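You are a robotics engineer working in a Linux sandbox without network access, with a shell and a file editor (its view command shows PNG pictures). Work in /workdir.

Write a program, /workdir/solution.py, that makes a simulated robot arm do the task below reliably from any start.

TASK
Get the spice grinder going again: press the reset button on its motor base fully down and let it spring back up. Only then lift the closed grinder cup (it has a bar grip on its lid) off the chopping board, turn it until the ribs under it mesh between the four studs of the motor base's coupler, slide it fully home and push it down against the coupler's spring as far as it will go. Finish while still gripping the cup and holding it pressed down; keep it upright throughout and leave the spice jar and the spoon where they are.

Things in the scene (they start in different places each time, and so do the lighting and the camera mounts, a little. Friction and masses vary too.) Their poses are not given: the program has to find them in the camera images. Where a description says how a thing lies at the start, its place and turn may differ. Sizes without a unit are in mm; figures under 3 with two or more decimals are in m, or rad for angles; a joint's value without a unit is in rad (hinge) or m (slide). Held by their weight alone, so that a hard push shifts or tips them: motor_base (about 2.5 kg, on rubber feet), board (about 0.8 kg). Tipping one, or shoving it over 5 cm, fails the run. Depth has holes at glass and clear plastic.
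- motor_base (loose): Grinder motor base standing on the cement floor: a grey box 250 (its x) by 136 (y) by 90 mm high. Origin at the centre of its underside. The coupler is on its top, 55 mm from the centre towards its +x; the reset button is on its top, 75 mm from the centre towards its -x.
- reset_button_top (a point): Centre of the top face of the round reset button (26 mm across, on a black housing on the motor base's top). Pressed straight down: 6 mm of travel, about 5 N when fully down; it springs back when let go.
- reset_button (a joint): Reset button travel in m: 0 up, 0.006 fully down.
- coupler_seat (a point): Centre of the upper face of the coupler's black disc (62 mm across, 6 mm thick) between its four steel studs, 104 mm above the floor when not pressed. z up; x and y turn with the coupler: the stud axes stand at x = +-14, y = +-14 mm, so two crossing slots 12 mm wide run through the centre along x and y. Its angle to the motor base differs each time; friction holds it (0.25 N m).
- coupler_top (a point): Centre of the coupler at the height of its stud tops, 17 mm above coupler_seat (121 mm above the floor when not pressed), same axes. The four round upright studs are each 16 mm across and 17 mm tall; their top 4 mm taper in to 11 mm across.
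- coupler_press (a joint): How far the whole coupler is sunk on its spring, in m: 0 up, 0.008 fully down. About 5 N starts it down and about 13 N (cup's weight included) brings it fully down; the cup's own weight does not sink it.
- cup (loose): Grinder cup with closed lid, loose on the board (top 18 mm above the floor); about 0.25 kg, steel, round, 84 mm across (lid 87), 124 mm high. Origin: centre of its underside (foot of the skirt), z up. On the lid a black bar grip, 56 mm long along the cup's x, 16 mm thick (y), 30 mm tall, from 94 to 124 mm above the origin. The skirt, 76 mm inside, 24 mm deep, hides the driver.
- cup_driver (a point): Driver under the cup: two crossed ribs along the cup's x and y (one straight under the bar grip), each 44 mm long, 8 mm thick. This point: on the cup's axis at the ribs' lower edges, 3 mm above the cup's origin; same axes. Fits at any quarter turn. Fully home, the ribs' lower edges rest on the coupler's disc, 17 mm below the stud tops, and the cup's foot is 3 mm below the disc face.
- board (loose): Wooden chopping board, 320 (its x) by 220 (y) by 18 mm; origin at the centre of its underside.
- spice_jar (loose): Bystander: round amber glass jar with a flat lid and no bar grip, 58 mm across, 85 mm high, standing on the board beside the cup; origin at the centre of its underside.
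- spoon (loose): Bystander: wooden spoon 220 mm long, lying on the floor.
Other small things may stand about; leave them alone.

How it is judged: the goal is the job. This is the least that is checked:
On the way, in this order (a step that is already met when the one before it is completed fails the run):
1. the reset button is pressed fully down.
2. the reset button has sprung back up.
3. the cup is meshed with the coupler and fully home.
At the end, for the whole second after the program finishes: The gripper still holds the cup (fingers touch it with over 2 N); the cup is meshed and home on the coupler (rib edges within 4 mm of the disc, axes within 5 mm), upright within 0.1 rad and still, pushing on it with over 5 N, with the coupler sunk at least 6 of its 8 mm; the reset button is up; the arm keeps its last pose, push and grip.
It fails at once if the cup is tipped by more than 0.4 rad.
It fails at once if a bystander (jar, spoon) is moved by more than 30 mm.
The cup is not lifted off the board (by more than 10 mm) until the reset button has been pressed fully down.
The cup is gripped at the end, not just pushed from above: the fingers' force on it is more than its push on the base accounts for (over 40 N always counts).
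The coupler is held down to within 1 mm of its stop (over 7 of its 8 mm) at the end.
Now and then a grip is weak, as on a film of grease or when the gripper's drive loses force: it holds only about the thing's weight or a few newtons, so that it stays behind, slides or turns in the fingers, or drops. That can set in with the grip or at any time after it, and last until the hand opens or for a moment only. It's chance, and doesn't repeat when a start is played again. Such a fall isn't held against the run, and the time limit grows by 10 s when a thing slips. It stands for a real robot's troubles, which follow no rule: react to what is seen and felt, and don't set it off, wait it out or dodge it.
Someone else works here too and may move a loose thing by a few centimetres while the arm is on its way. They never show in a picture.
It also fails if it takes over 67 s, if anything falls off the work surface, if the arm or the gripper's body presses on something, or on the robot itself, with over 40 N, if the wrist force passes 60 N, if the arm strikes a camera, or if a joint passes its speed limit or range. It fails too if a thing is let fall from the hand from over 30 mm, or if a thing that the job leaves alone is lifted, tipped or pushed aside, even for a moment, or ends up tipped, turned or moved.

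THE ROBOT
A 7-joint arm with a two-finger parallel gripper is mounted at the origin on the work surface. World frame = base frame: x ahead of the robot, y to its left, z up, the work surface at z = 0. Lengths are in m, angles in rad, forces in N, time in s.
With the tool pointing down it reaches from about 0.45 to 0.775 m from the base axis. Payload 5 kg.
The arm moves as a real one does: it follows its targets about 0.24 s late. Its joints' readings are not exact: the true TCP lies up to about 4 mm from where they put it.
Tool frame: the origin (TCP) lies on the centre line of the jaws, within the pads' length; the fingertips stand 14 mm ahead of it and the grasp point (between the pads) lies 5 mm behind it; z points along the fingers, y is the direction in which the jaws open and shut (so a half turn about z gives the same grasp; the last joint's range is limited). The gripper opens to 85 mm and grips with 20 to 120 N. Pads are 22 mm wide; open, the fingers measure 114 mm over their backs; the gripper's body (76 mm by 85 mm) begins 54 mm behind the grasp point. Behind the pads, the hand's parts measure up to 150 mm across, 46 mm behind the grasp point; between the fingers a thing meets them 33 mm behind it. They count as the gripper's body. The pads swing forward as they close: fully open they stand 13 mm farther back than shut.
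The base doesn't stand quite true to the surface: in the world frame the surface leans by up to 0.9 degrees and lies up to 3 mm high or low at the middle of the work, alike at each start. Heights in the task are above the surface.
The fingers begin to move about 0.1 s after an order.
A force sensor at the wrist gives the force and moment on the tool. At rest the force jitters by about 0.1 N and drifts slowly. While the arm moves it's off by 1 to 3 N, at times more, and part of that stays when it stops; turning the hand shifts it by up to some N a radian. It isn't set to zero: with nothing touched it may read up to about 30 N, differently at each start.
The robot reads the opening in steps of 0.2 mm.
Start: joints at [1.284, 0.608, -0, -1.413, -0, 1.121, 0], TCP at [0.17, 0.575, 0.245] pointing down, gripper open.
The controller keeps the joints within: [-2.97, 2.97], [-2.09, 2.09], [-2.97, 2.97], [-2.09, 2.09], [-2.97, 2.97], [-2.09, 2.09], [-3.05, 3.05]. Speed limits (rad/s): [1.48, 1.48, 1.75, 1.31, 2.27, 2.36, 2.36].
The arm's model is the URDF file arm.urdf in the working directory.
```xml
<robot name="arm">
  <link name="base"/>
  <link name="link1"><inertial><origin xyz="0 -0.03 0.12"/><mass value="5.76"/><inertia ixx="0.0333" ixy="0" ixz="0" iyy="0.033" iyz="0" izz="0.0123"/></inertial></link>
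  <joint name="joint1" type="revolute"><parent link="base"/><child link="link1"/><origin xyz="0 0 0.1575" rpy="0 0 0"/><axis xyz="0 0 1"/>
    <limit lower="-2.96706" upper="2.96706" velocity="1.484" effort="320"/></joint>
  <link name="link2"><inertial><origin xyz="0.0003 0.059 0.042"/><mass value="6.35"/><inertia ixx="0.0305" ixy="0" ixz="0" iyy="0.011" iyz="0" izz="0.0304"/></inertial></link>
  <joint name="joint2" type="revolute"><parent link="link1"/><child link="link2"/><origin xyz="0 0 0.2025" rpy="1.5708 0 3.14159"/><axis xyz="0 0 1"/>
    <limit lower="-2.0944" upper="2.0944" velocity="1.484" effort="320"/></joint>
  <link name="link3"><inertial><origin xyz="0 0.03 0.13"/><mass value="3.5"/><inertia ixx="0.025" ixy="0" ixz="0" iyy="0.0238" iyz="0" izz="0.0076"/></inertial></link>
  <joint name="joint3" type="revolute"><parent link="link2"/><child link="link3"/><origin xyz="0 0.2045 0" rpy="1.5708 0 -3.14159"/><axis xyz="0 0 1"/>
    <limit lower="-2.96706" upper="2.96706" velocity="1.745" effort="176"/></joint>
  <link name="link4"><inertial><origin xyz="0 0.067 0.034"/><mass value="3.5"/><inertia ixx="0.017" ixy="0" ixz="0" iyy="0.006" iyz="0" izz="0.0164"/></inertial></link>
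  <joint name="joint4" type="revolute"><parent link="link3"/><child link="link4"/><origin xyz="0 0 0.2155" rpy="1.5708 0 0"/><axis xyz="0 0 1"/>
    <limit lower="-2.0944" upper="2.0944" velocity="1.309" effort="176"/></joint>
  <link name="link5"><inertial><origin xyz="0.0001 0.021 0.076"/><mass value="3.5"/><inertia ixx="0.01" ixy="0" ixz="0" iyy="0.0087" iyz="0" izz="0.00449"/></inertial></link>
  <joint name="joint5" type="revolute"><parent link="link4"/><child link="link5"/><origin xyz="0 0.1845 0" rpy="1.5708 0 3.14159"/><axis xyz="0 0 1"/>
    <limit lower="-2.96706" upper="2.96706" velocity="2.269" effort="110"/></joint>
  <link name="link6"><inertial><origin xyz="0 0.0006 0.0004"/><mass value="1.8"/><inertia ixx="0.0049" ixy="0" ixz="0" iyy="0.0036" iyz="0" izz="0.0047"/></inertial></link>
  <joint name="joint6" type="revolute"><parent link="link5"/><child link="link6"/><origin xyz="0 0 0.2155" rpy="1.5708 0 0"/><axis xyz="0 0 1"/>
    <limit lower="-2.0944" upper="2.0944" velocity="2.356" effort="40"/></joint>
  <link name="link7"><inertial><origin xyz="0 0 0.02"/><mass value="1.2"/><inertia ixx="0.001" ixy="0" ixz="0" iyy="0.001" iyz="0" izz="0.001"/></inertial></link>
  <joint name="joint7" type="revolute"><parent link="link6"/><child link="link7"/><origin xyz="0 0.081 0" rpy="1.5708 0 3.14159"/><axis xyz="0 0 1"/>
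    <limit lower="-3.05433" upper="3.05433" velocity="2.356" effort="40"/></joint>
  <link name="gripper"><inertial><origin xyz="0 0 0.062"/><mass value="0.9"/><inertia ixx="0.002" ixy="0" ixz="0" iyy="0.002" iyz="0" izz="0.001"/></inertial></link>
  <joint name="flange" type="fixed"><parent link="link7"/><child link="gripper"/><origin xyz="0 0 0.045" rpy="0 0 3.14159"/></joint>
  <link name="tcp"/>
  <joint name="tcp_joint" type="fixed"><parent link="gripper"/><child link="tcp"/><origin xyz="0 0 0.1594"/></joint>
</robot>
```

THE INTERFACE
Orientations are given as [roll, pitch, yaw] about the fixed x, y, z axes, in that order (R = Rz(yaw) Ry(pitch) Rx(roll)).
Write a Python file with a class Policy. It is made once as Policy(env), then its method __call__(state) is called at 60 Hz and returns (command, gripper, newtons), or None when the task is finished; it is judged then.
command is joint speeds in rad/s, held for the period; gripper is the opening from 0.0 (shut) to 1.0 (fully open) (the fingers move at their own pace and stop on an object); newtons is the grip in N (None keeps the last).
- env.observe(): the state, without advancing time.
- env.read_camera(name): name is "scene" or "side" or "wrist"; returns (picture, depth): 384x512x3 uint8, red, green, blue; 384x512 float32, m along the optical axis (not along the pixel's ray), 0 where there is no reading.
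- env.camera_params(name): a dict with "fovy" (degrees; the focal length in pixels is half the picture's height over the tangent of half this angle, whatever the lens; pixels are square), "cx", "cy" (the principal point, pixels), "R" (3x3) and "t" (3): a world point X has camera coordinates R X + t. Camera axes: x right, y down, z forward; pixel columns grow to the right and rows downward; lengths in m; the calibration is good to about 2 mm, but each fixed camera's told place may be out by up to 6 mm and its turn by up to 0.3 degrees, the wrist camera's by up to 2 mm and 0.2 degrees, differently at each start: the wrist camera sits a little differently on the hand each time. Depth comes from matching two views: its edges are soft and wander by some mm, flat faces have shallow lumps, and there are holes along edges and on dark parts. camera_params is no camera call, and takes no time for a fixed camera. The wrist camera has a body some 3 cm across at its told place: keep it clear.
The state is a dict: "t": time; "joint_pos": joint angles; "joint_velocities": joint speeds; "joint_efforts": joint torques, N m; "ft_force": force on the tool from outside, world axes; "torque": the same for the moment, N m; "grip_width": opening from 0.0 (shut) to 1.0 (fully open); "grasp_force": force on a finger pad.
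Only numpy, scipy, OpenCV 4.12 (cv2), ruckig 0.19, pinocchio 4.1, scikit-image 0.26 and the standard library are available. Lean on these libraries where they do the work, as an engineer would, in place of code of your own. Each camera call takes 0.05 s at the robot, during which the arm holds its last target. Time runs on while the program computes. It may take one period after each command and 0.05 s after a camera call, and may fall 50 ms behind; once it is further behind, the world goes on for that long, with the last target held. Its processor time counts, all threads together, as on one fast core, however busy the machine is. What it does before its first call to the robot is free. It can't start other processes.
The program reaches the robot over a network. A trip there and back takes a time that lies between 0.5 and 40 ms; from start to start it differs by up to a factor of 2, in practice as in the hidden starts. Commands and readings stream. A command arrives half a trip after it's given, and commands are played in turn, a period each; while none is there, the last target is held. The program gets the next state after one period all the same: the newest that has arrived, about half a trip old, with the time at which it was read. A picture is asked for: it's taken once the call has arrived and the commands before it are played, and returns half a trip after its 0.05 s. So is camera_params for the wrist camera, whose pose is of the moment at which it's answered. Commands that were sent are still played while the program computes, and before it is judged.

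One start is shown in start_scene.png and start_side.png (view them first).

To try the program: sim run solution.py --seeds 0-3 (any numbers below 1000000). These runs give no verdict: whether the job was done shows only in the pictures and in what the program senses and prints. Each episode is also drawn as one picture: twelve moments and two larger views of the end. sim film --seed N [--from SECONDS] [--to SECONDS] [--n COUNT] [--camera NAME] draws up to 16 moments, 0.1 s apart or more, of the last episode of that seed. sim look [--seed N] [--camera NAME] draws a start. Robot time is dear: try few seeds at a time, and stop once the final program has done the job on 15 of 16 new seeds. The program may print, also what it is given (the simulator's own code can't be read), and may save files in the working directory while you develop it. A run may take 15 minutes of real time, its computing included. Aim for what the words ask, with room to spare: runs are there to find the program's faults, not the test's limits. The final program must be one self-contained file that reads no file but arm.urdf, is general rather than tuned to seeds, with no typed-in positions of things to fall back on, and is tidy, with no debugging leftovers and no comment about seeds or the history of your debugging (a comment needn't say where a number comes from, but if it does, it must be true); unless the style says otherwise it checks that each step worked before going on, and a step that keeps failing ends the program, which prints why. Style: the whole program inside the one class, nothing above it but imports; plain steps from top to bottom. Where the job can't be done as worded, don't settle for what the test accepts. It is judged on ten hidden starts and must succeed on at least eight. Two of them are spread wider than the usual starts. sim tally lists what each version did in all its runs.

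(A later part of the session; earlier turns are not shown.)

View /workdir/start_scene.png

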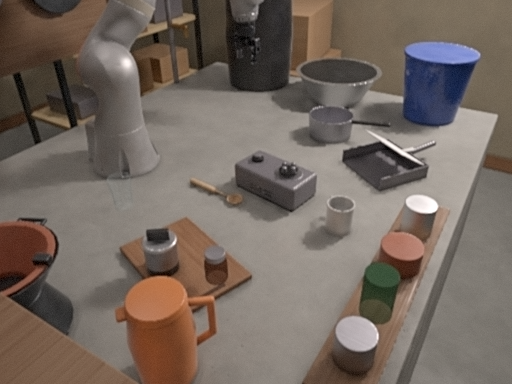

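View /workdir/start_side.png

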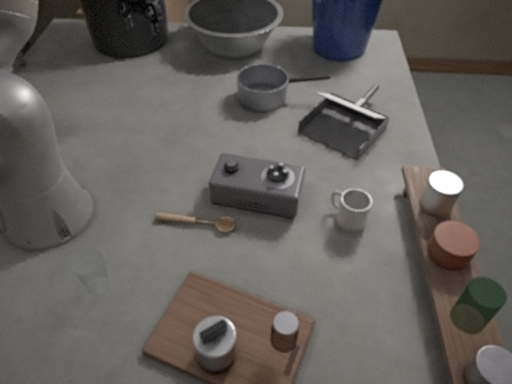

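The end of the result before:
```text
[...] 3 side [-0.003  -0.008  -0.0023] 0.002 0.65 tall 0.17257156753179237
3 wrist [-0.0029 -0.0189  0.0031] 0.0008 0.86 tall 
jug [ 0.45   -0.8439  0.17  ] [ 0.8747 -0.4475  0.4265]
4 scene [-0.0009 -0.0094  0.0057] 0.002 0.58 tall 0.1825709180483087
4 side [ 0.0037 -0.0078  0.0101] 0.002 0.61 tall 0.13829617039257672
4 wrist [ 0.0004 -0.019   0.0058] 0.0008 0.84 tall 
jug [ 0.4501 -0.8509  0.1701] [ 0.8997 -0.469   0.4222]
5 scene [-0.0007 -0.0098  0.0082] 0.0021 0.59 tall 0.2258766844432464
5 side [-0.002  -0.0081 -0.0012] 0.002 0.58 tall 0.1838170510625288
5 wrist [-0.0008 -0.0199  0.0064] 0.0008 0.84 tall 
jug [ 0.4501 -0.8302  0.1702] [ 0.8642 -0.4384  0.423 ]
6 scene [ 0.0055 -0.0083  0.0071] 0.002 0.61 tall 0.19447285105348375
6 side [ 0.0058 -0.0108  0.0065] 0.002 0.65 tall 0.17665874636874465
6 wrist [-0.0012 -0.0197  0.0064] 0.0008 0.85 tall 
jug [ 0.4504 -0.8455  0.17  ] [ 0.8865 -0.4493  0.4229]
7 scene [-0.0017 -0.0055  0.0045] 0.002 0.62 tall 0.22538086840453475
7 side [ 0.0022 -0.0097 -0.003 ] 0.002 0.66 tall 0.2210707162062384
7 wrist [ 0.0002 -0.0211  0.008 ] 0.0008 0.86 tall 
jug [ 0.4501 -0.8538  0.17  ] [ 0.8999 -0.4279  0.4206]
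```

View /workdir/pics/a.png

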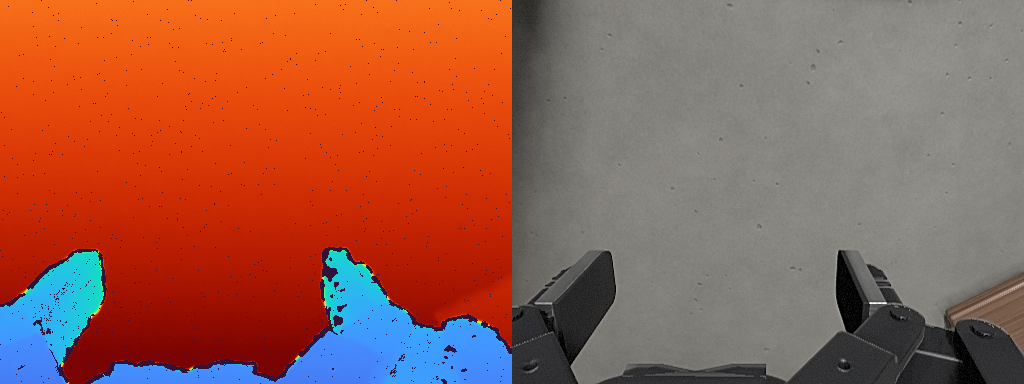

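```bash
cd /workdir; cat > core.py <<'E'
import cv2
import numpy as np
import pinocchio as pin
import ruckig
from scipy import ndimage, optimize


class Policy:
    DT = 1 / 60
    CELL = 0.005
    MAP_ORIGIN = np.array([0.1, -0.75])
    MAP_SHAPE = (170, 300)

    def __init__(self, env):
        cv2.setNumThreads(1)
        self.env = env
        self.model = pin.buildModelFromUrdf("arm.urdf")
        self.data = self.model.createData()
        self.tcp = self.model.getFrameId("tcp")
        self.state = env.observe()
        self.q = np.array(self.state["joint_pos"])
        self.level = np.eye(3)
        self.pose = self.measured_pose()
        self.opening, self.newtons = 1.0, 40.0
        self.steps = self.job()

    def __call__(self, state):
        self.state = state
        speeds = next(self.steps, None)
        return None if speeds is None else (speeds, self.opening, self.newtons)

    def tool(self, q):
        pin.framesForwardKinematics(self.model, self.data, np.asarray(q))
        return self.data.oMf[self.tcp].copy()

    def measured_pose(self):
        T = self.tool(self.state["joint_pos"])
        return np.append(T.translation, np.arctan2(T.rotation[1, 0], T.rotation[0, 0]))

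    def step_to(self, pose):
        self.pose = np.array(pose, float)
        R = self.level @ pin.rpy.rpyToMatrix(np.pi, 0, pose[3])
        q = self.q.copy()
        free = [0, 1, 3, 4, 5, 6]
        for _ in range(2):
            T = self.tool(q)
            error = np.append(self.pose[:3] - T.translation, pin.log3(R @ T.rotation.T))
            J = pin.computeFrameJacobian(self.model, self.data, q, self.tcp, pin.LOCAL_WORLD_ALIGNED)[:, free]
            q[free] += J.T @ np.linalg.solve(J @ J.T + 1e-5 * np.eye(6), error)
            q = np.clip(q, self.model.lowerPositionLimit + 0.02, self.model.upperPositionLimit - 0.02)
        speeds = (q - self.q) / self.DT
        speeds /= max(1.0, np.max(np.abs(speeds) / (0.8 * self.model.velocityLimit)))
        self.q += speeds * self.DT
        return speeds

    def wait(self, seconds):
        for _ in range(round(seconds / self.DT)):
            yield self.step_to(self.pose)

    def move(self, goal, speed=0.35, accel=1.0):
        polar = lambda p: [np.hypot(p[0], p[1]), np.arctan2(p[1], p[0]), p[2], p[3]]
        plan = ruckig.InputParameter(4)
        plan.current_position, plan.target_position = polar(self.pose), polar(goal)
        scale = np.array([0.7, 1.7, 0.7, 3.5])
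        plan.max_velocity, plan.max_acceleration, plan.max_jerk = speed * scale, accel * scale, 8 * accel * scale
        plan.synchronization = ruckig.Synchronization.Phase
        path = ruckig.Trajectory(4)
        ruckig.Ruckig(4).calculate(plan, path)
        for t in np.arange(self.DT, path.duration + self.DT, self.DT):
            r, bearing, z, yaw = path.at_time(min(t, path.duration))[0]
            yield self.step_to([r * np.cos(bearing), r * np.sin(bearing), z, yaw])

    def snapshot(self, name):
        picture, depth = self.env.read_camera(name)
        return self.make_view(picture, depth, self.env.camera_params(name))

    def make_view(self, picture, depth, cam):
        f = depth.shape[0] / 2 / np.tan(np.radians(cam["fovy"]) / 2)
        v, u = np.indices(depth.shape, dtype=np.float32)
        local = np.stack([(u - cam["cx"]) / f * depth, (v - cam["cy"]) / f * depth, depth], -1)
        points = ((local - cam["t"]) @ cam["R"])[depth > 0]
        return dict(cam, f=f, picture=picture, points=points)

    def fit_plane(self, points, height, bands):
        A = np.c_[points[:, :2], np.ones(len(points))]
        plane = np.array([0, 0, height])
        for band in bands:
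            near = np.abs(points[:, 2] - A @ plane) < band
            plane = np.linalg.lstsq(A[near], points[near, 2], rcond=None)[0]
        return plane

    def height_map(self, views):
        heights = np.full(self.MAP_SHAPE, -1.0)
        for view in views:
            P = view["points"]
            cells = ((P[:, :2] - self.MAP_ORIGIN) / self.CELL).round().astype(int)
            inside = np.all((cells >= 0) & (cells < self.MAP_SHAPE), 1) & (P[:, 2] > -0.04) & (P[:, 2] < 0.24)
            P, cells = P[inside], cells[inside]
            floor = self.fit_plane(P[::20], 0.0, (0.03, 0.012, 0.006, 0.004))
            np.maximum.at(heights, tuple(cells.T), P[:, 2] - P[:, :2] @ floor[:2] - floor[2])
        return np.where(heights < -0.5, np.nan, heights)

    def match(self, mask, kernel):
        return cv2.filter2D(mask.astype(np.float32), -1, kernel.astype(np.float32) / kernel.sum(), borderType=cv2.BORDER_CONSTANT)

    def spot_base(self, heights):
        top = (heights > 0.078) & (heights < 0.13)
        x, y = np.mgrid[-34:35, -34:35] * self.CELL
        best = (-1, None, None)
        for yaw in np.arange(-np.pi / 2, np.pi / 2, np.pi / 24):
            outside = np.maximum(np.abs(x * np.cos(yaw) + y * np.sin(yaw)) - 0.125, np.abs(y * np.cos(yaw) - x * np.sin(yaw)) - 0.068)
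            score = self.match(top, outside < 0) - self.match(top, (outside > 0) & (outside < 0.025))
            if score.max() > best[0]:
                best = (score.max(), self.MAP_ORIGIN + self.CELL * np.array(np.unravel_index(score.argmax(), score.shape)), yaw)
        return best

    def spot_cup(self, heights, floor=0.018):
        radius = np.hypot(*np.mgrid[-18:19, -18:19]) * self.CELL
        lid = (heights > floor + 0.08) & (heights < floor + 0.135)
        score = (self.match(lid, radius < 0.043) - 1.5 * self.match(heights > floor + 0.025, (radius > 0.055) & (radius < 0.085))
                 + 0.5 * self.match(np.abs(heights - floor - 0.118) < 0.014, radius < 0.02))
        return score
E
cat > v2.py <<'E'
import pickle,glob,numpy as np,cv2,time
from core import Policy
from scipy import ndimage
np.set_printoptions(precision=3,suppress=True)
p=Policy.__new__(Policy)
for f in sorted(glob.glob('data/start_*.pkl')):
    d=pickle.load(open(f,'rb'));t=time.time()
    H=p.height_map([p.make_view(*d[c][0],d[c][1]) for c in ('scene','side')])
    b=p.spot_base(H);s=p.spot_cup(H)
    pk=np.argwhere(s==ndimage.maximum_filter(s,15));pk=sorted(pk,key=lambda i:-s[tuple(i)])[:3]
    print(b,[(p.MAP_ORIGIN+i*p.CELL,round(float(s[tuple(i)]),2)) for i in pk],round(time.time()-t,2))
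E
python3 v2.py
```

```text
(np.float32(0.8872249), array([ 0.535, -0.315]), np.float64(0.13089969389957568)) [(array([0.46, 0.28]), 1.13), (array([ 0.34 , -0.645]), 0.28), (array([0.615, 0.335]), 0.22)] 0.3
(np.float32(0.84661806), array([0.48, 0.11]), np.float64(-0.2617993877991487)) [(array([ 0.58 , -0.195]), 1.28), (array([ 0.725, -0.265]), 0.31), (array([ 0.445, -0.67 ]), 0.17)] 0.29
(np.float32(0.90713996), array([ 0.595, -0.165]), np.float64(0.39269908169872525)) [(array([0.6 , 0.22]), 1.18), (array([0.75 , 0.235]), 0.25), (array([0.755, 0.235]), 0.25)] 0.19
(np.float32(0.8465548), array([0.615, 0.195]), np.float64(-0.3926990816987235)) [(array([ 0.42 , -0.155]), 1.25), (array([ 0.605, -0.11 ]), 0.33), (array([ 0.34 , -0.635]), 0.19)] 0.19
(np.float32(0.90116477), array([ 0.475, -0.355]), np.float64(-0.1308996938995739)) [(array([0.655, 0.25 ]), 1.11), (array([0.78, 0.28]), 0.18), (array([ 0.1 , -0.02]), 0.02)] 0.18
(np.float32(0.8424713), array([0.64 , 0.115]), np.float64(-0.2617993877991487)) [(array([ 0.445, -0.26 ]), 1.26), (array([ 0.66 , -0.305]), 0.28), (array([ 0.445, -0.675]), 0.08)] 0.19
(np.float32(0.7850906), array([0.5  , 0.275]), np.float64(-0.1308996938995739)) [(array([ 0.66 , -0.065]), 1.29), (array([ 0.79 , -0.105]), 0.33), (array([ 0.34 , -0.635]), 0.11)] 0.19
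(np.float32(0.89695203), array([ 0.555, -0.195]), np.float64(-0.2617993877991487)) [(array([0.56 , 0.275]), 0.98), (array([0.695, 0.32 ]), 0.18), (array([0.7  , 0.315]), 0.18)] 0.19
```

```bash
cd /workdir; cat core.py > probe1.py; cat >> probe1.py <<'E'

    def job(self):
        import pickle,time
        rec=[]
        def snap(tag):
            im=self.env.read_camera('wrist');rec.append((tag,im,self.env.camera_params('wrist'),self.state,self.pose.copy()))
            print(tag,round(self.state['t'],2),(self.measured_pose()-self.pose).round(4),self.state['ft_force'].round(2))
        H=self.height_map([self.snapshot(c) for c in ('scene','side')])
        _,b,by=self.spot_base(H);s=self.spot_cup(H);c=self.MAP_ORIGIN+self.CELL*np.array(np.unravel_index(s.argmax(),s.shape))
        a=np.arctan2(b[1],b[0]);e=np.array([np.cos(by),np.sin(by)])
        yield from self.move([*b,0.28,a],0.6,1.5);yield from self.wait(0.6);snap('base')
        yield from self.move([*(b-0.075*e),0.17,a]);yield from self.wait(0.6);snap('button')
        yield from self.move([*(b+0.055*e),0.19,a]);yield from self.wait(0.6);snap('coupler')
        yield from self.move([*(b+0.055*e-0.08*b/np.linalg.norm(b)),0.26,a]);yield from self.wait(0.6);snap('coupler_far')
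        a=np.arctan2(c[1],c[0])
        yield from self.move([*c,0.24,a]);yield from self.wait(0.6);snap('cup')
        yield from self.move([*c,0.18,a+0.7]);yield from self.wait(0.6);snap('cup_near')
        pickle.dump(rec,open(f"data/look_{int(time.time()*1000)}.pkl","wb"))
E
sim run probe1.py --seeds 0-5
cat > v3.py <<'E'
import pickle,glob,numpy as np,cv2
R=[pickle.load(open(f,'rb')) for f in sorted(glob.glob('data/look_*.pkl'))]
cv2.imwrite('pics/a.png',np.vstack([np.hstack([r[i][1][0][...,::-1] for i in (0,2,3,4)]) for r in R[:4]]))
E
python3 v3.py
```

View /workdir/pics/a.png

```text
seed 0: ran (12.13 s, 0.12 s of it while the program computed)
  peaks (forces smoothed over 0.04 s; joint_speed as a share of its limit): {'wrist_N': 2.99, 'joint_speed': 0.68}
  printed:
    base 2.31 [-0.0002  0.0004 -0.      0.0006] [  9.76  11.25 -22.6 ]
    button 3.89 [ 0.0001 -0.      0.0002  0.    ] [  9.92  10.99 -22.64]
    coupler 5.45 [-0.0002  0.0001 -0.      0.    ] [  9.82  10.94 -22.3 ]
    coupler_far 6.92 [ 0.0001  0.0001 -0.0002  0.    ] [  9.77  11.12 -22.48]
    cup 9.07 [0.0001 0.0001 0.     0.0005] [ 10.14   8.11 -22.37]
    cup_near 10.78 [-0.      0.      0.0001 -0.0009] [  9.82  11.03 -22.25]
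seed 1: ran (12.66 s, 0.15 s of it while the program computed)
  peaks (forces smoothed over 0.04 s; joint_speed as a share of its limit): {'wrist_N': 2.88, 'joint_speed': 0.69}
  printed:
    base 2.9 [0.0001 0.0004 0.     0.0006] [ -2.02 -11.83  -5.93]
    button 4.49 [ 0.0001  0.      0.0002 -0.    ] [ -1.98 -11.85  -5.89]
    coupler 6.04 [-0.0002 -0.0001 -0.     -0.    ] [ -2.03 -12.13  -5.71]
    coupler_far 7.52 [ 0.0002 -0.     -0.0001  0.    ] [ -2.14 -12.09  -5.66]
    cup 9.6 [ 0.0001 -0.0002  0.     -0.0004] [ -0.33 -12.92  -5.66]
    cup_near 11.31 [-0.     -0.      0.0001 -0.0009] [  1.59 -12.81  -5.77]
seed 2: ran (12.09 s, 0.12 s of it while the program computed)
  peaks (forces smoothed over 0.04 s; joint_speed as a share of its limit): {'wrist_N': 2.77, 'joint_speed': 0.68}; upsets: ['motor_base was moved 19 mm at 3.3 s']
  printed:
    base 2.39 [-0.      0.0003 -0.      0.0006] [ -1.5   -5.46 -19.11]
    button 3.98 [ 0.0001 -0.      0.0002 -0.    ] [ -1.37  -5.54 -18.86]
    coupler 5.58 [-0.0002  0.0001 -0.     -0.    ] [ -1.78  -5.38 -18.88]
    coupler_far 7.06 [ 0.0002  0.     -0.0001 -0.    ] [ -1.16  -5.5  -19.09]
    cup 9.03 [-0.      0.0003  0.      0.0004] [ -1.86  -5.49 -19.25]
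    cup_near 10.73 [ 0.     -0.      0.0001 -0.0009] [ -1.22  -5.47 -19.14]
seed 3: ran (13.68 s, 0.14 s of it while the program computed)
  peaks (forces smoothed over 0.04 s; joint_speed as a share of its limit): {'wrist_N': 2.9, 'joint_speed': 0.69}; upsets: ['motor_base was moved 25 mm at 2.3 s']
  printed:
    base 3.16 [ 0.0002  0.0003 -0.      0.0006] [ 6.22 -1.54  0.02]
    button 4.75 [ 0.0001 -0.      0.0002  0.    ] [ 6.03 -1.51  0.45]
    coupler 6.3 [-0.0002 -0.0001 -0.      0.    ] [ 6.03 -1.44  0.39]
    coupler_far 7.78 [ 0.0001 -0.0001 -0.0001  0.0001] [ 6.17 -1.77  0.06]
    cup 10.62 [ 0.0001 -0.0002  0.     -0.0004] [ 6.33 -0.72 -0.12]
    cup_near 12.33 [-0.     -0.      0.0001 -0.0009] [ 6.35 -0.21  0.14]
seed 4: ran (12.54 s, 0.23 s of it while the program computed)
  peaks (forces smoothed over 0.04 s; joint_speed as a share of its limit): {'wrist_N': 3.02, 'joint_speed': 0.68}
  printed:
    base 2.55 [-0.0001  0.0004 -0.      0.0006] [-15.62   1.19  -4.71]
    button 4.14 [ 0.0001 -0.0001  0.0002 -0.    ] [-15.44   1.1   -4.63]
    coupler 5.76 [-0.0002  0.     -0.     -0.    ] [-15.56   1.29  -4.81]
    coupler_far 7.23 [ 0.0002  0.     -0.0001 -0.    ] [-15.27   0.97  -4.73]
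    cup 9.48 [0.0002 0.0001 0.     0.0004] [-14.41   1.89  -4.51]
    cup_near 11.18 [-0.     -0.      0.0001 -0.001 ] [-15.43   1.04  -4.59]
seed 5: ran (13.83 s, 0.25 s of it while the program computed)
  peaks (forces smoothed over 0.04 s; joint_speed as a share of its limit): {'wrist_N': 2.82, 'joint_speed': 0.69}
  printed:
    base 3.37 [ 0.0002  0.0003 -0.      0.0006] [  5.32 -17.41  -3.03]
    button 4.96 [ 0.0001 -0.      0.0002 -0.    ] [  5.5  -17.52  -3.11]
    coupler 6.56 [-0.0002 -0.     -0.     -0.0001] [  5.35 -17.63  -3.02]
    coupler_far 8.03 [ 0.0001 -0.0001 -0.0001 -0.    ] [  5.59 -17.32  -3.12]
    cup 10.78 [ 0.     -0.0003  0.     -0.0004] [  4.97 -16.11  -2.98]
    cup_near 12.48 [ 0.      0.      0.0001 -0.0009] [  3.6  -15.74  -3.09]
seed 0 drawn, picture: /workdir/pics/film_14_0.png
seed 1 drawn, picture: /workdir/pics/film_14_1.png
seed 2 drawn, picture: /workdir/pics/film_14_2.png
seed 3 drawn, picture: /workdir/pics/film_14_3.png
seed 4 drawn, picture: /workdir/pics/film_14_4.png
seed 5 drawn, picture: /workdir/pics/film_14_5.png
6 run
```

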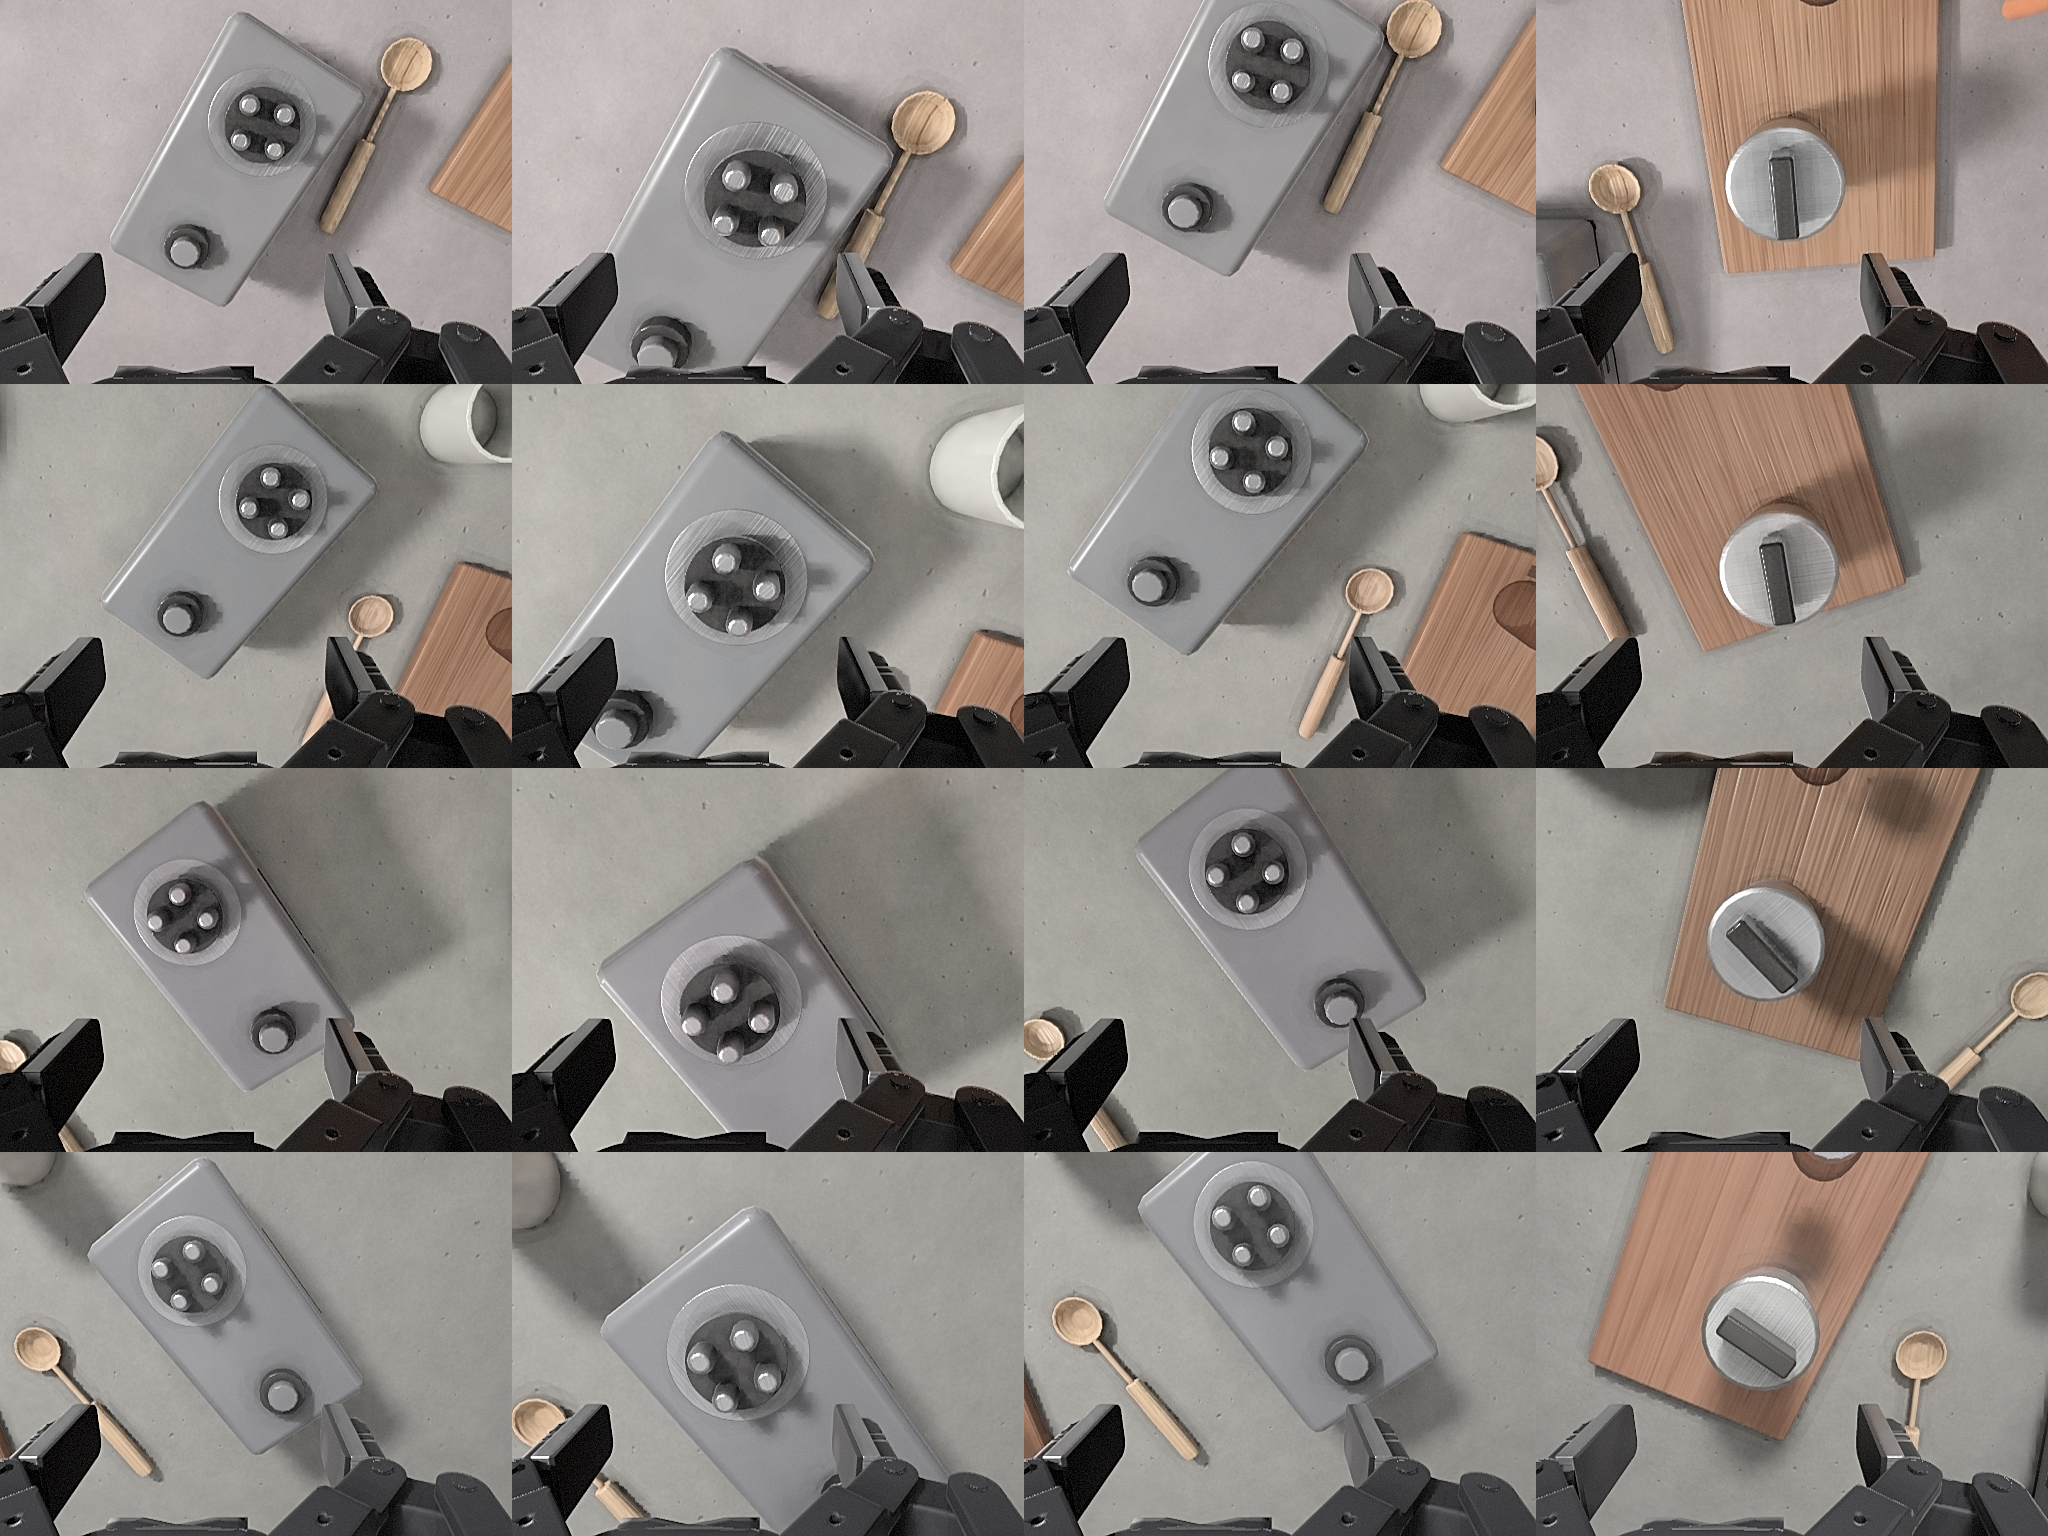

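```bash
cd /workdir; cat > v4.py <<'E'
import pickle,glob,numpy as np,cv2
from core import Policy
np.set_printoptions(precision=4,suppress=True)
p=Policy.__new__(Policy)
R=[pickle.load(open(f,'rb')) for f in sorted(glob.glob('data/look_*.pkl'))]
rows=[]
for r in R:
    row=[]
    for i,(tag,(img,dep),cam,st,pose) in enumerate(r):
        v=p.make_view(img,dep,cam);P=v['points']
        fl=p.fit_plane(P[::5],0.0,(0.012,0.006,0.003,.002)) 
        tp=p.fit_plane(P[::5],0.092 if i<4 else 0.02,(0.008,0.004,0.002))
        print(tag,pose,'floor',fl[:2],(fl@[*pose[:2],1]).round(4),'top',tp[:2],(tp@[*pose[:2],1]).round(4))
        if i in (1,2,3,4,5):
            Z=np.zeros(dep.shape);Z[dep>0]=P[:,2]
            h=cv2.applyColorMap(np.clip((Z-.08)/.07*255,0,255).astype(np.uint8),cv2.COLORMAP_TURBO);h[dep==0]=0
            c=(slice(0,200),slice(130,330)) if i==3 else (slice(110,310),slice(130,330))
            row.append(cv2.resize(np.vstack([h[c],img[c][...,::-1]]),None,fx=2,fy=2,interpolation=cv2.INTER_NEAREST))
    rows.append(np.hstack(row))
cv2.imwrite('pics/a.png',np.vstack([rows[0],rows[3]]))
E
python3 v4.py
```

View /workdir/pics/a.png

```text
base [0.48   0.11   0.28   0.2253] floor [-0.0056 -0.0144] 0.0009 top [-0.0056 -0.0153] 0.0909
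button [0.4076 0.1294 0.17   0.2253] floor [-0.0055 -0.0154] 0.0003 top [-0.003  -0.0154] 0.0903
coupler [0.5331 0.0958 0.19   0.2253] floor [-0.006  -0.0144] 0.0008 top [-0.0068 -0.0142] 0.0909
coupler_far [0.4551 0.0779 0.26   0.2253] floor [-0.0057 -0.014 ] 0.0012 top [-0.0036 -0.0123] 0.0912
cup [ 0.58   -0.195   0.24   -0.3243] floor [-0.0065 -0.01  ] 0.004 top [-0.0061 -0.0102] 0.0218
cup_near [ 0.58   -0.195   0.18    0.3757] floor [-0.0049 -0.0107] 0.0039 top [-0.0045 -0.0113] 0.0216
base [0.615 0.195 0.28  0.307] floor [-0.0073 -0.0112] -0.0016 top [-0.0069 -0.0116] 0.089
button [0.5457 0.2237 0.17   0.307 ] floor [-0.0069 -0.012 ] -0.0016 top [-0.0047 -0.0126] 0.0889
coupler [0.6658 0.174  0.19   0.307 ] floor [-0.0075 -0.0111] -0.001 top [-0.0091 -0.0096] 0.0895
coupler_far [0.5896 0.1498 0.26   0.307 ] floor [-0.0074 -0.0107] -0.0009 top [-0.0058 -0.009 ] 0.0896
cup [ 0.42   -0.155   0.24   -0.3535] floor [-0.0055 -0.005 ] 0.0025 top [-0.005  -0.0052] 0.0204
cup_near [ 0.42   -0.155   0.18    0.3465] floor [-0.007  -0.0061] 0.0027 top [-0.0072 -0.0061] 0.0206
base [ 0.535  -0.315   0.28   -0.5321] floor [-0.0053 -0.005 ] 0.0054 top [-0.0058 -0.0041] 0.0957
button [ 0.4606 -0.3248  0.17   -0.5321] floor [-0.005  -0.0046] 0.0055 top [-0.0011 -0.0016] 0.0956
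coupler [ 0.5895 -0.3078  0.19   -0.5321] floor [-0.0056 -0.0056] 0.0054 top [-0.0075 -0.0042] 0.0956
coupler_far [ 0.5206 -0.2672  0.26   -0.5321] floor [-0.0056 -0.0054] 0.005 top [-0.0045 -0.0049] 0.0953
cup [0.46   0.28   0.24   0.5468] floor [-0.0063 -0.0146] -0.001 top [-0.0065 -0.0141] 0.0169
cup_near [0.46   0.28   0.18   1.2468] floor [-0.0059 -0.0161] -0.001 top [-0.0056 -0.0158] 0.0168
base [ 0.595  -0.165   0.28   -0.2705] floor [-0.0066 -0.0078] 0.002 top [-0.0069 -0.0071] 0.0926
button [ 0.5257 -0.1937  0.17   -0.2705] floor [-0.0065 -0.0074] 0.0027 top [-0.0034 -0.0052] 0.0932
coupler [ 0.6458 -0.144   0.19   -0.2705] floor [-0.0067 -0.0085] 0.0021 top [-0.0081 -0.0063] 0.0927
coupler_far [ 0.5687 -0.1226  0.26   -0.2705] floor [-0.0068 -0.0082] 0.0017 top [-0.0054 -0.0079] 0.0924
cup [0.6    0.22   0.24   0.3514] floor [-0.0068 -0.0137] -0.0021 top [-0.006  -0.0132] 0.0158
cup_near [0.6    0.22   0.18   1.0514] floor [-0.0059 -0.0146] -0.0019 top [-0.0057 -0.0145] 0.016
base [0.64   0.115  0.28   0.1778] floor [-0.0072 -0.0124] 0.0014 top [-0.0072 -0.0128] 0.0911
button [0.5676 0.1344 0.17   0.1778] floor [-0.007  -0.0129] 0.0004 top [-0.0046 -0.013 ] 0.09
coupler [0.6931 0.1008 0.19   0.1778] floor [-0.0073 -0.0123] 0.001 top [-0.0093 -0.0114] 0.0906
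coupler_far [0.6144 0.0866 0.26   0.1778] floor [-0.0073 -0.012 ] 0.0016 top [-0.0055 -0.0112] 0.0913
cup [ 0.445  -0.26    0.24   -0.5288] floor [-0.0059 -0.0056] 0.0051 top [-0.0057 -0.0061] 0.0229
cup_near [ 0.445  -0.26    0.18    0.1712] floor [-0.0068 -0.0071] 0.0047 top [-0.0063 -0.0073] 0.0225
base [ 0.475  -0.355   0.28   -0.6418] floor [-0.0051 -0.0063] 0.0056 top [-0.0046 -0.0057] 0.0956
button [ 0.4006 -0.3452  0.17   -0.6418] floor [-0.0047 -0.0061] 0.005 top [-0.0016 -0.0051] 0.0949
coupler [ 0.5295 -0.3622  0.19   -0.6418] floor [-0.0053 -0.0067] 0.0053 top [-0.007  -0.0064] 0.0953
coupler_far [ 0.4654 -0.3143  0.26   -0.6418] floor [-0.0051 -0.0067] 0.0052 top [-0.0043 -0.0066] 0.0952
cup [0.655  0.25   0.24   0.3646] floor [-0.0052 -0.0146] -0.001 top [-0.0048 -0.0143] 0.0169
cup_near [0.655  0.25   0.18   1.0646] floor [-0.0044 -0.0148] -0.0012 top [-0.0045 -0.0146] 0.0166
```

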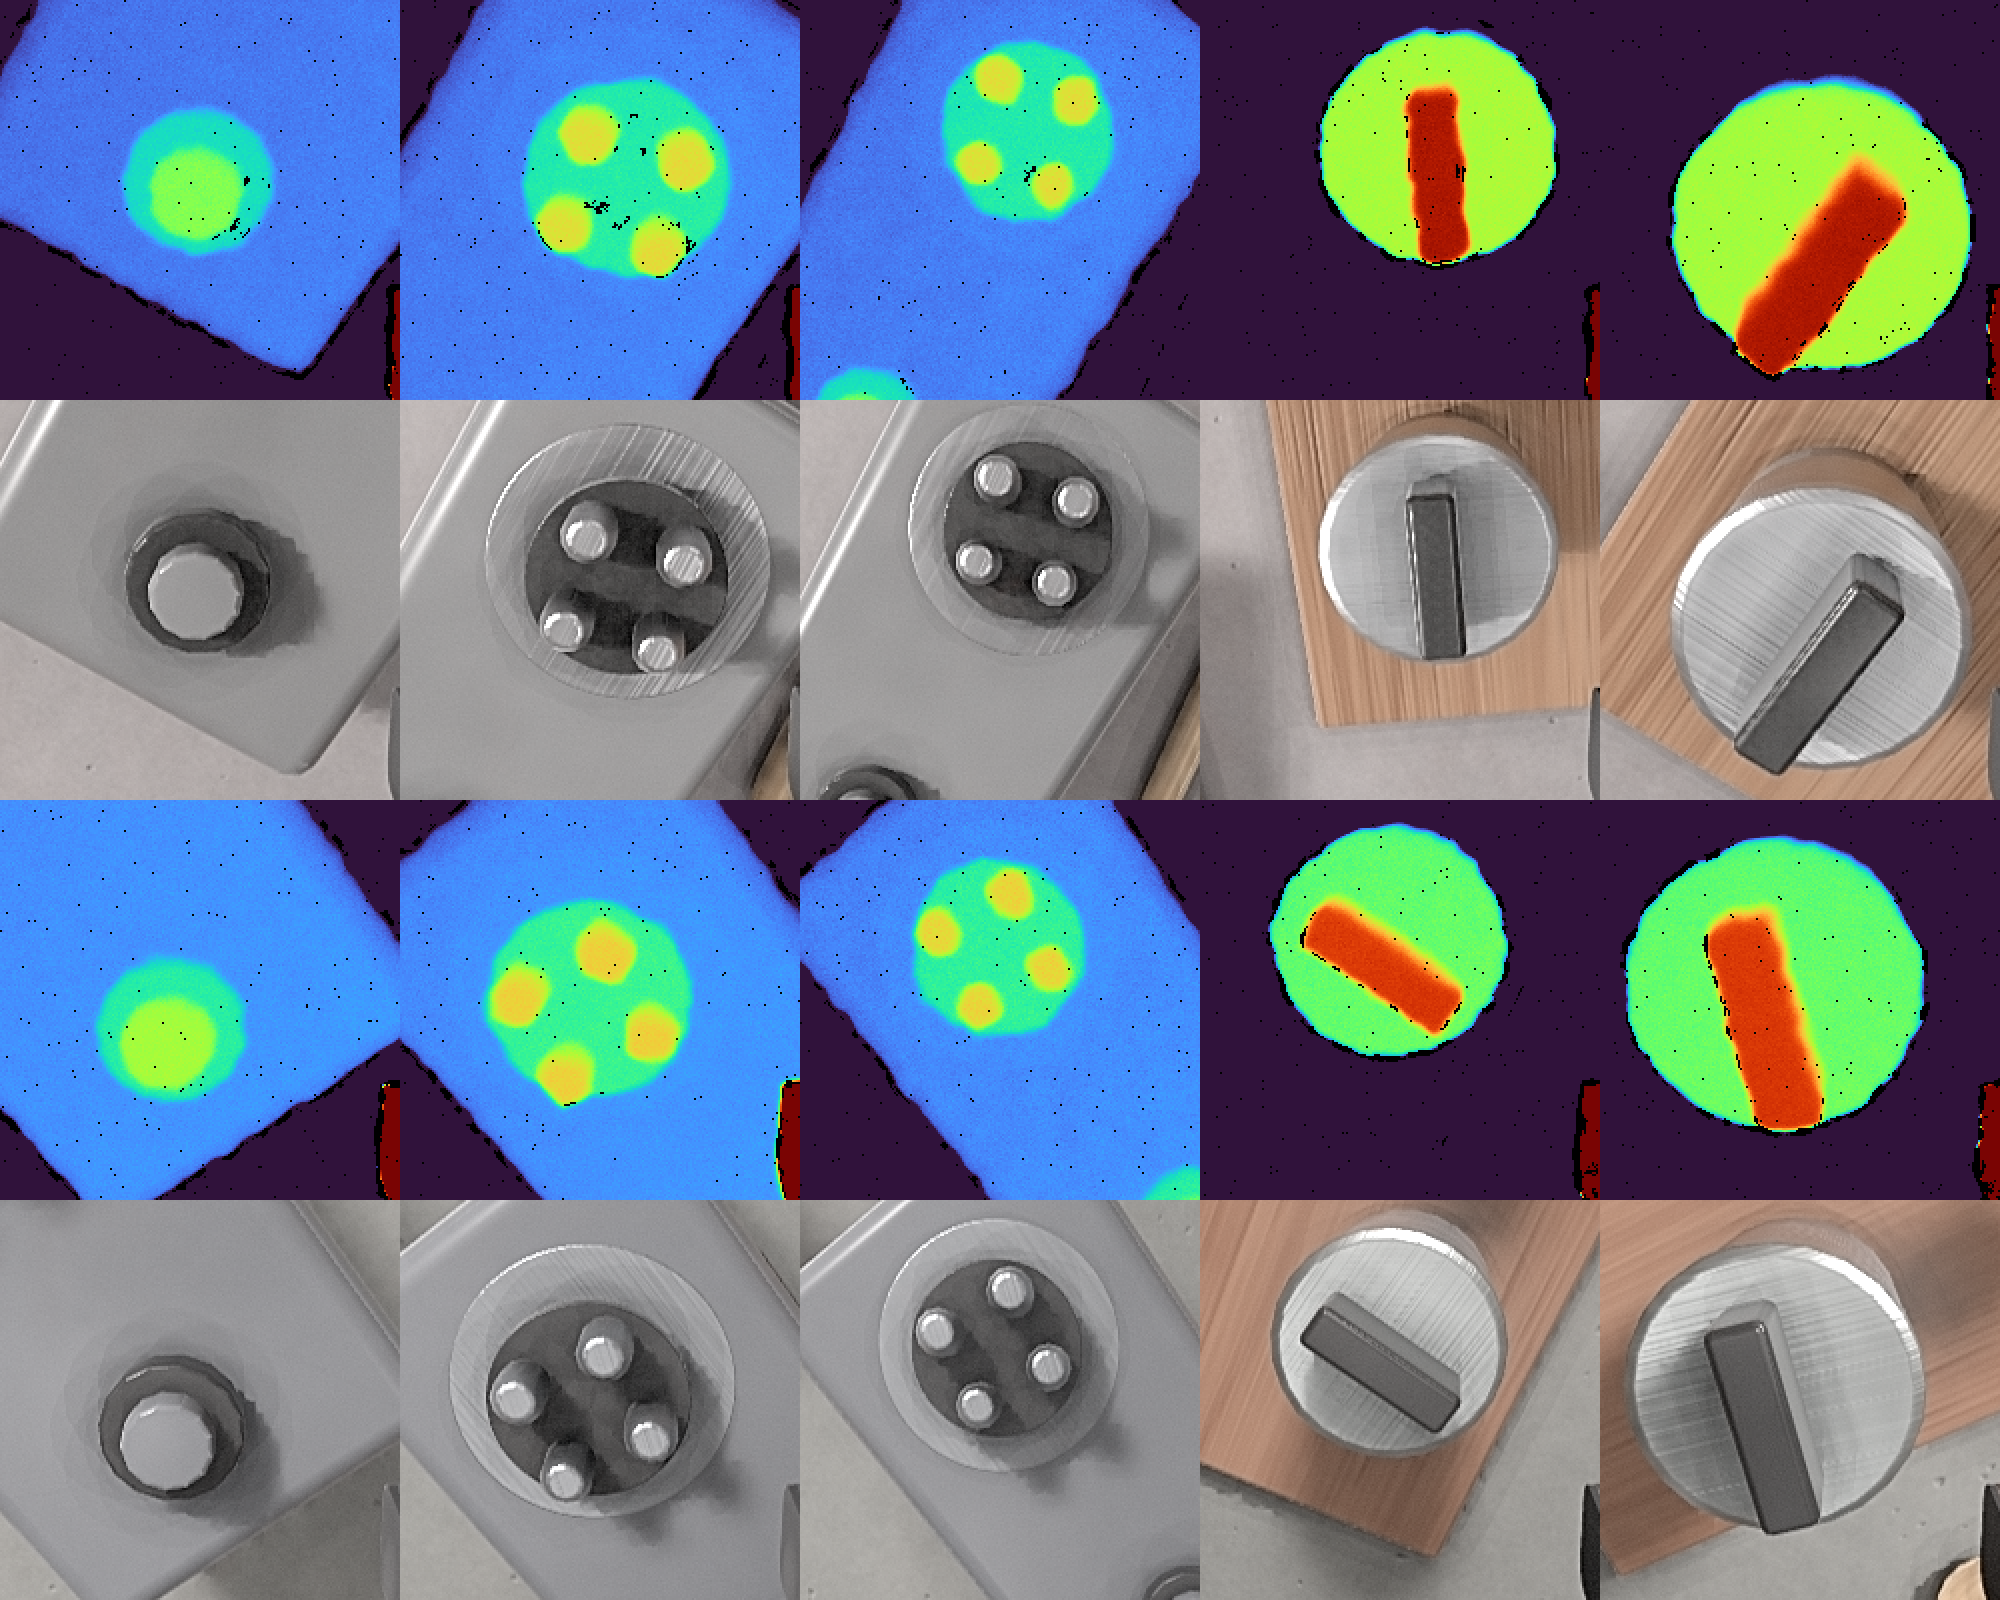

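```bash
cd /workdir; cat > v5.py <<'E'
import pickle,glob,numpy as np,cv2,time
from core import Policy
from scipy import ndimage,optimize
np.set_printoptions(precision=4,suppress=True)
class P2(Policy):
    def make_view(self, picture, depth, cam):
        v=super().make_view(picture,depth,cam)
        C=np.full(depth.shape+(3,),np.nan);C[depth>0]=v['points'];v['cloud']=C;return v
    def raster(self,P,h,centre,half,cell):
        n=round(half/cell);cells=np.round((P[:,:2]-centre)/cell).astype(int)+n
        ok=np.all((cells>=0)&(cells<=2*n),1);H=np.full((2*n+1,)*2,-1.0);np.maximum.at(H,tuple(cells[ok].T),h[ok]);H[H<-.5]=np.nan
        return H,centre-n*cell
    def base(self,v,guess):
        P=v['points'];floor=self.fit_plane(P[::9],0.0,(0.012,0.006,0.003,.002))
        h=P[:,2]-P[:,:2]@floor[:2]-floor[2]
        top=np.median(h[(abs(h-.09)<.006)&(np.linalg.norm(P[:,:2]-guess,axis=1)<.15)]);h=h-top
        k=(abs(h)<.045);P=P[k];h=h[k]
        H,o=self.raster(P,h,guess,.2,.002)
        r=np.hypot(*np.mgrid[-30:31,-30:31])*.002
        out={}
        for name,ri,ra in (('button',.02,(.026,.04)),('coupler',.031,(.037,.051))):
            s=self.match(H>.007,r<ri)+self.match(abs(H)<.004,(r>ra[0])&(r<ra[1]))-2*self.match(H>.007,(r>ra[0])&(r<ra[1]))
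            c=o+.002*np.array(np.unravel_index(s.argmax(),s.shape));d=np.linalg.norm(P[:,:2]-c,axis=1)
            if name=='button':
                z=np.median(h[d<.008]);m=(d<.02)&(h>z-.002);out[name]=(round(float(s.max()),2),P[m].mean(0),z.round(4),np.median(h[(d>.016)&(d<.019)]).round(4))
            else:
                m=(d<.034)&(h>.027);Z=P[m,0]+1j*P[m,1];c0=complex(*c)
                yaw=np.angle(-np.sum((Z-c0)**4))/4
                corners=np.exp(1j*(np.pi/4+np.arange(4)*np.pi/2))*.014*2**.5
                lab=np.abs(Z[:,None]-c0-corners*np.exp(1j*yaw)).argmin(1)
                S=np.array([Z[lab==i].mean() for i in range(4)]);c0=S.mean();yaw=np.angle(np.sum((S-c0)*corners.conj()))
                res=abs(S-c0-corners*np.exp(1j*yaw)).max()
                zt=np.percentile(P[m,2],65)
                # colour
                g=v['picture'].mean(2).astype(np.float32);S2=[]
                for sk in S:
                    dx,dy=np.mgrid[-40:41,-40:41]*.00025
                    X=np.stack([sk.real+dx,sk.imag+dy,dx*0+zt],-1)@v['R'].T+v['t']
                    pt=cv2.remap(g,(X[...,0]/X[...,2]*v['f']+v['cx']).astype(np.float32),(X[...,1]/X[...,2]*v['f']+v['cy']).astype(np.float32),cv2.INTER_LINEAR)
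                    rr=np.hypot(*np.mgrid[-30:31,-30:31])*.00025
                    sc=cv2.matchTemplate(pt,(rr<.0055).astype(np.float32),cv2.TM_CCOEFF_NORMED);i=np.array(np.unravel_index(sc.argmax(),sc.shape))-10
                    S2.append(sk+complex(*i)*.00025)
                S2=np.array(S2);c2=S2.mean();y2=np.angle(np.sum((S2-c2)*corners.conj()))
                out[name]=(round(float(s.max()),2),np.array([c0.real,c0.imag,zt,yaw,res]),np.array([c2.real,c2.imag,y2,abs(S2-c2-corners*np.exp(1j*y2)).max()]),np.percentile(h[m],65).round(4))
        return out
    def cup(self,v,guess):
        C=v['cloud'];P=v['points'];d=np.linalg.norm(P[:,:2]-guess,axis=1)
        k=(d<.04)&(abs(P[:,2]-.113)<.01)
        lid=self.fit_plane(P[k],np.median(P[k,2]),(.005,.002,.001))
        H=C[...,2]-C[...,:2]@lid[:2]-lid[2]
        out=[]
        for th in (.002,.004):
            high=ndimage.binary_fill_holes(H>-th)
            rim=high&~ndimage.binary_erosion(high)&(abs(H)<th)&(np.linalg.norm(C[...,:2]-guess,axis=2)<.06)
            Q=C[rim][:,:2]
            f=optimize.least_squares(lambda c:np.linalg.norm(Q-c[:2],axis=1)-c[2],[*guess,.043],loss='cauchy',f_scale=.001).x
            out.append(f)
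        bar=C[(abs(H-.03)<.003)&(np.linalg.norm(C[...,:2]-f[:2],axis=2)<.035)]
        w,V=np.linalg.eigh(np.cov(bar[:,:2].T))
        return out,lid[:2],bar.mean(0),(np.arctan2(V[1,1],V[0,1])%np.pi).round(3),np.sqrt(12*w)
p=P2.__new__(P2)
for f in sorted(glob.glob('data/look_*.pkl')):
    r=pickle.load(open(f,'rb'));print()
    for i,(tag,(img,dep),cam,st,pose) in enumerate(r):
        v=p.make_view(img,dep,cam)
        if i<4:
            o=p.base(v,r[0][4][:2]); print(tag.ljust(11),o['button'],o['coupler'])
        else: print(tag.ljust(11),*p.cup(v,pose[:2]))
E
python3 v5.py 2>&1 | sed 's/array//g;s/np.float64//g'
```

```text
/workdir/v5.py:31: RuntimeWarning: Mean of empty slice.
  S=np.([Z[lab==i].mean() for i in range(4)]);c0=S.mean();yaw=np.angle(np.sum((S-c0)*corners.conj()))
numpy/_core/_methods.py:144: RuntimeWarning: invalid value encountered in scalar divide
  ret = ret.dtype.type(ret / rcount)

base        (2.0, ([0.3948, 0.1372, 0.1128]), (0.0221), (0.0118)) (2.0, ([ 0.5177,  0.0966,  0.1216, -0.0289,  0.0006]), ([ 0.5178,  0.0971, -0.0335,  0.0002]), (0.0307))
Traceback (most recent call last):
  File "/workdir/v5.py", line 67, in <module>
    o=p.base(v,r[0][4][:2]); print(tag.ljust(11),o['button'],o['coupler'])
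  File "/workdir/v5.py", line 33, in base
    zt=np.percentile(P[m,2],65)
IndexError: index -1 is out of bounds for axis 0 with size 0
```

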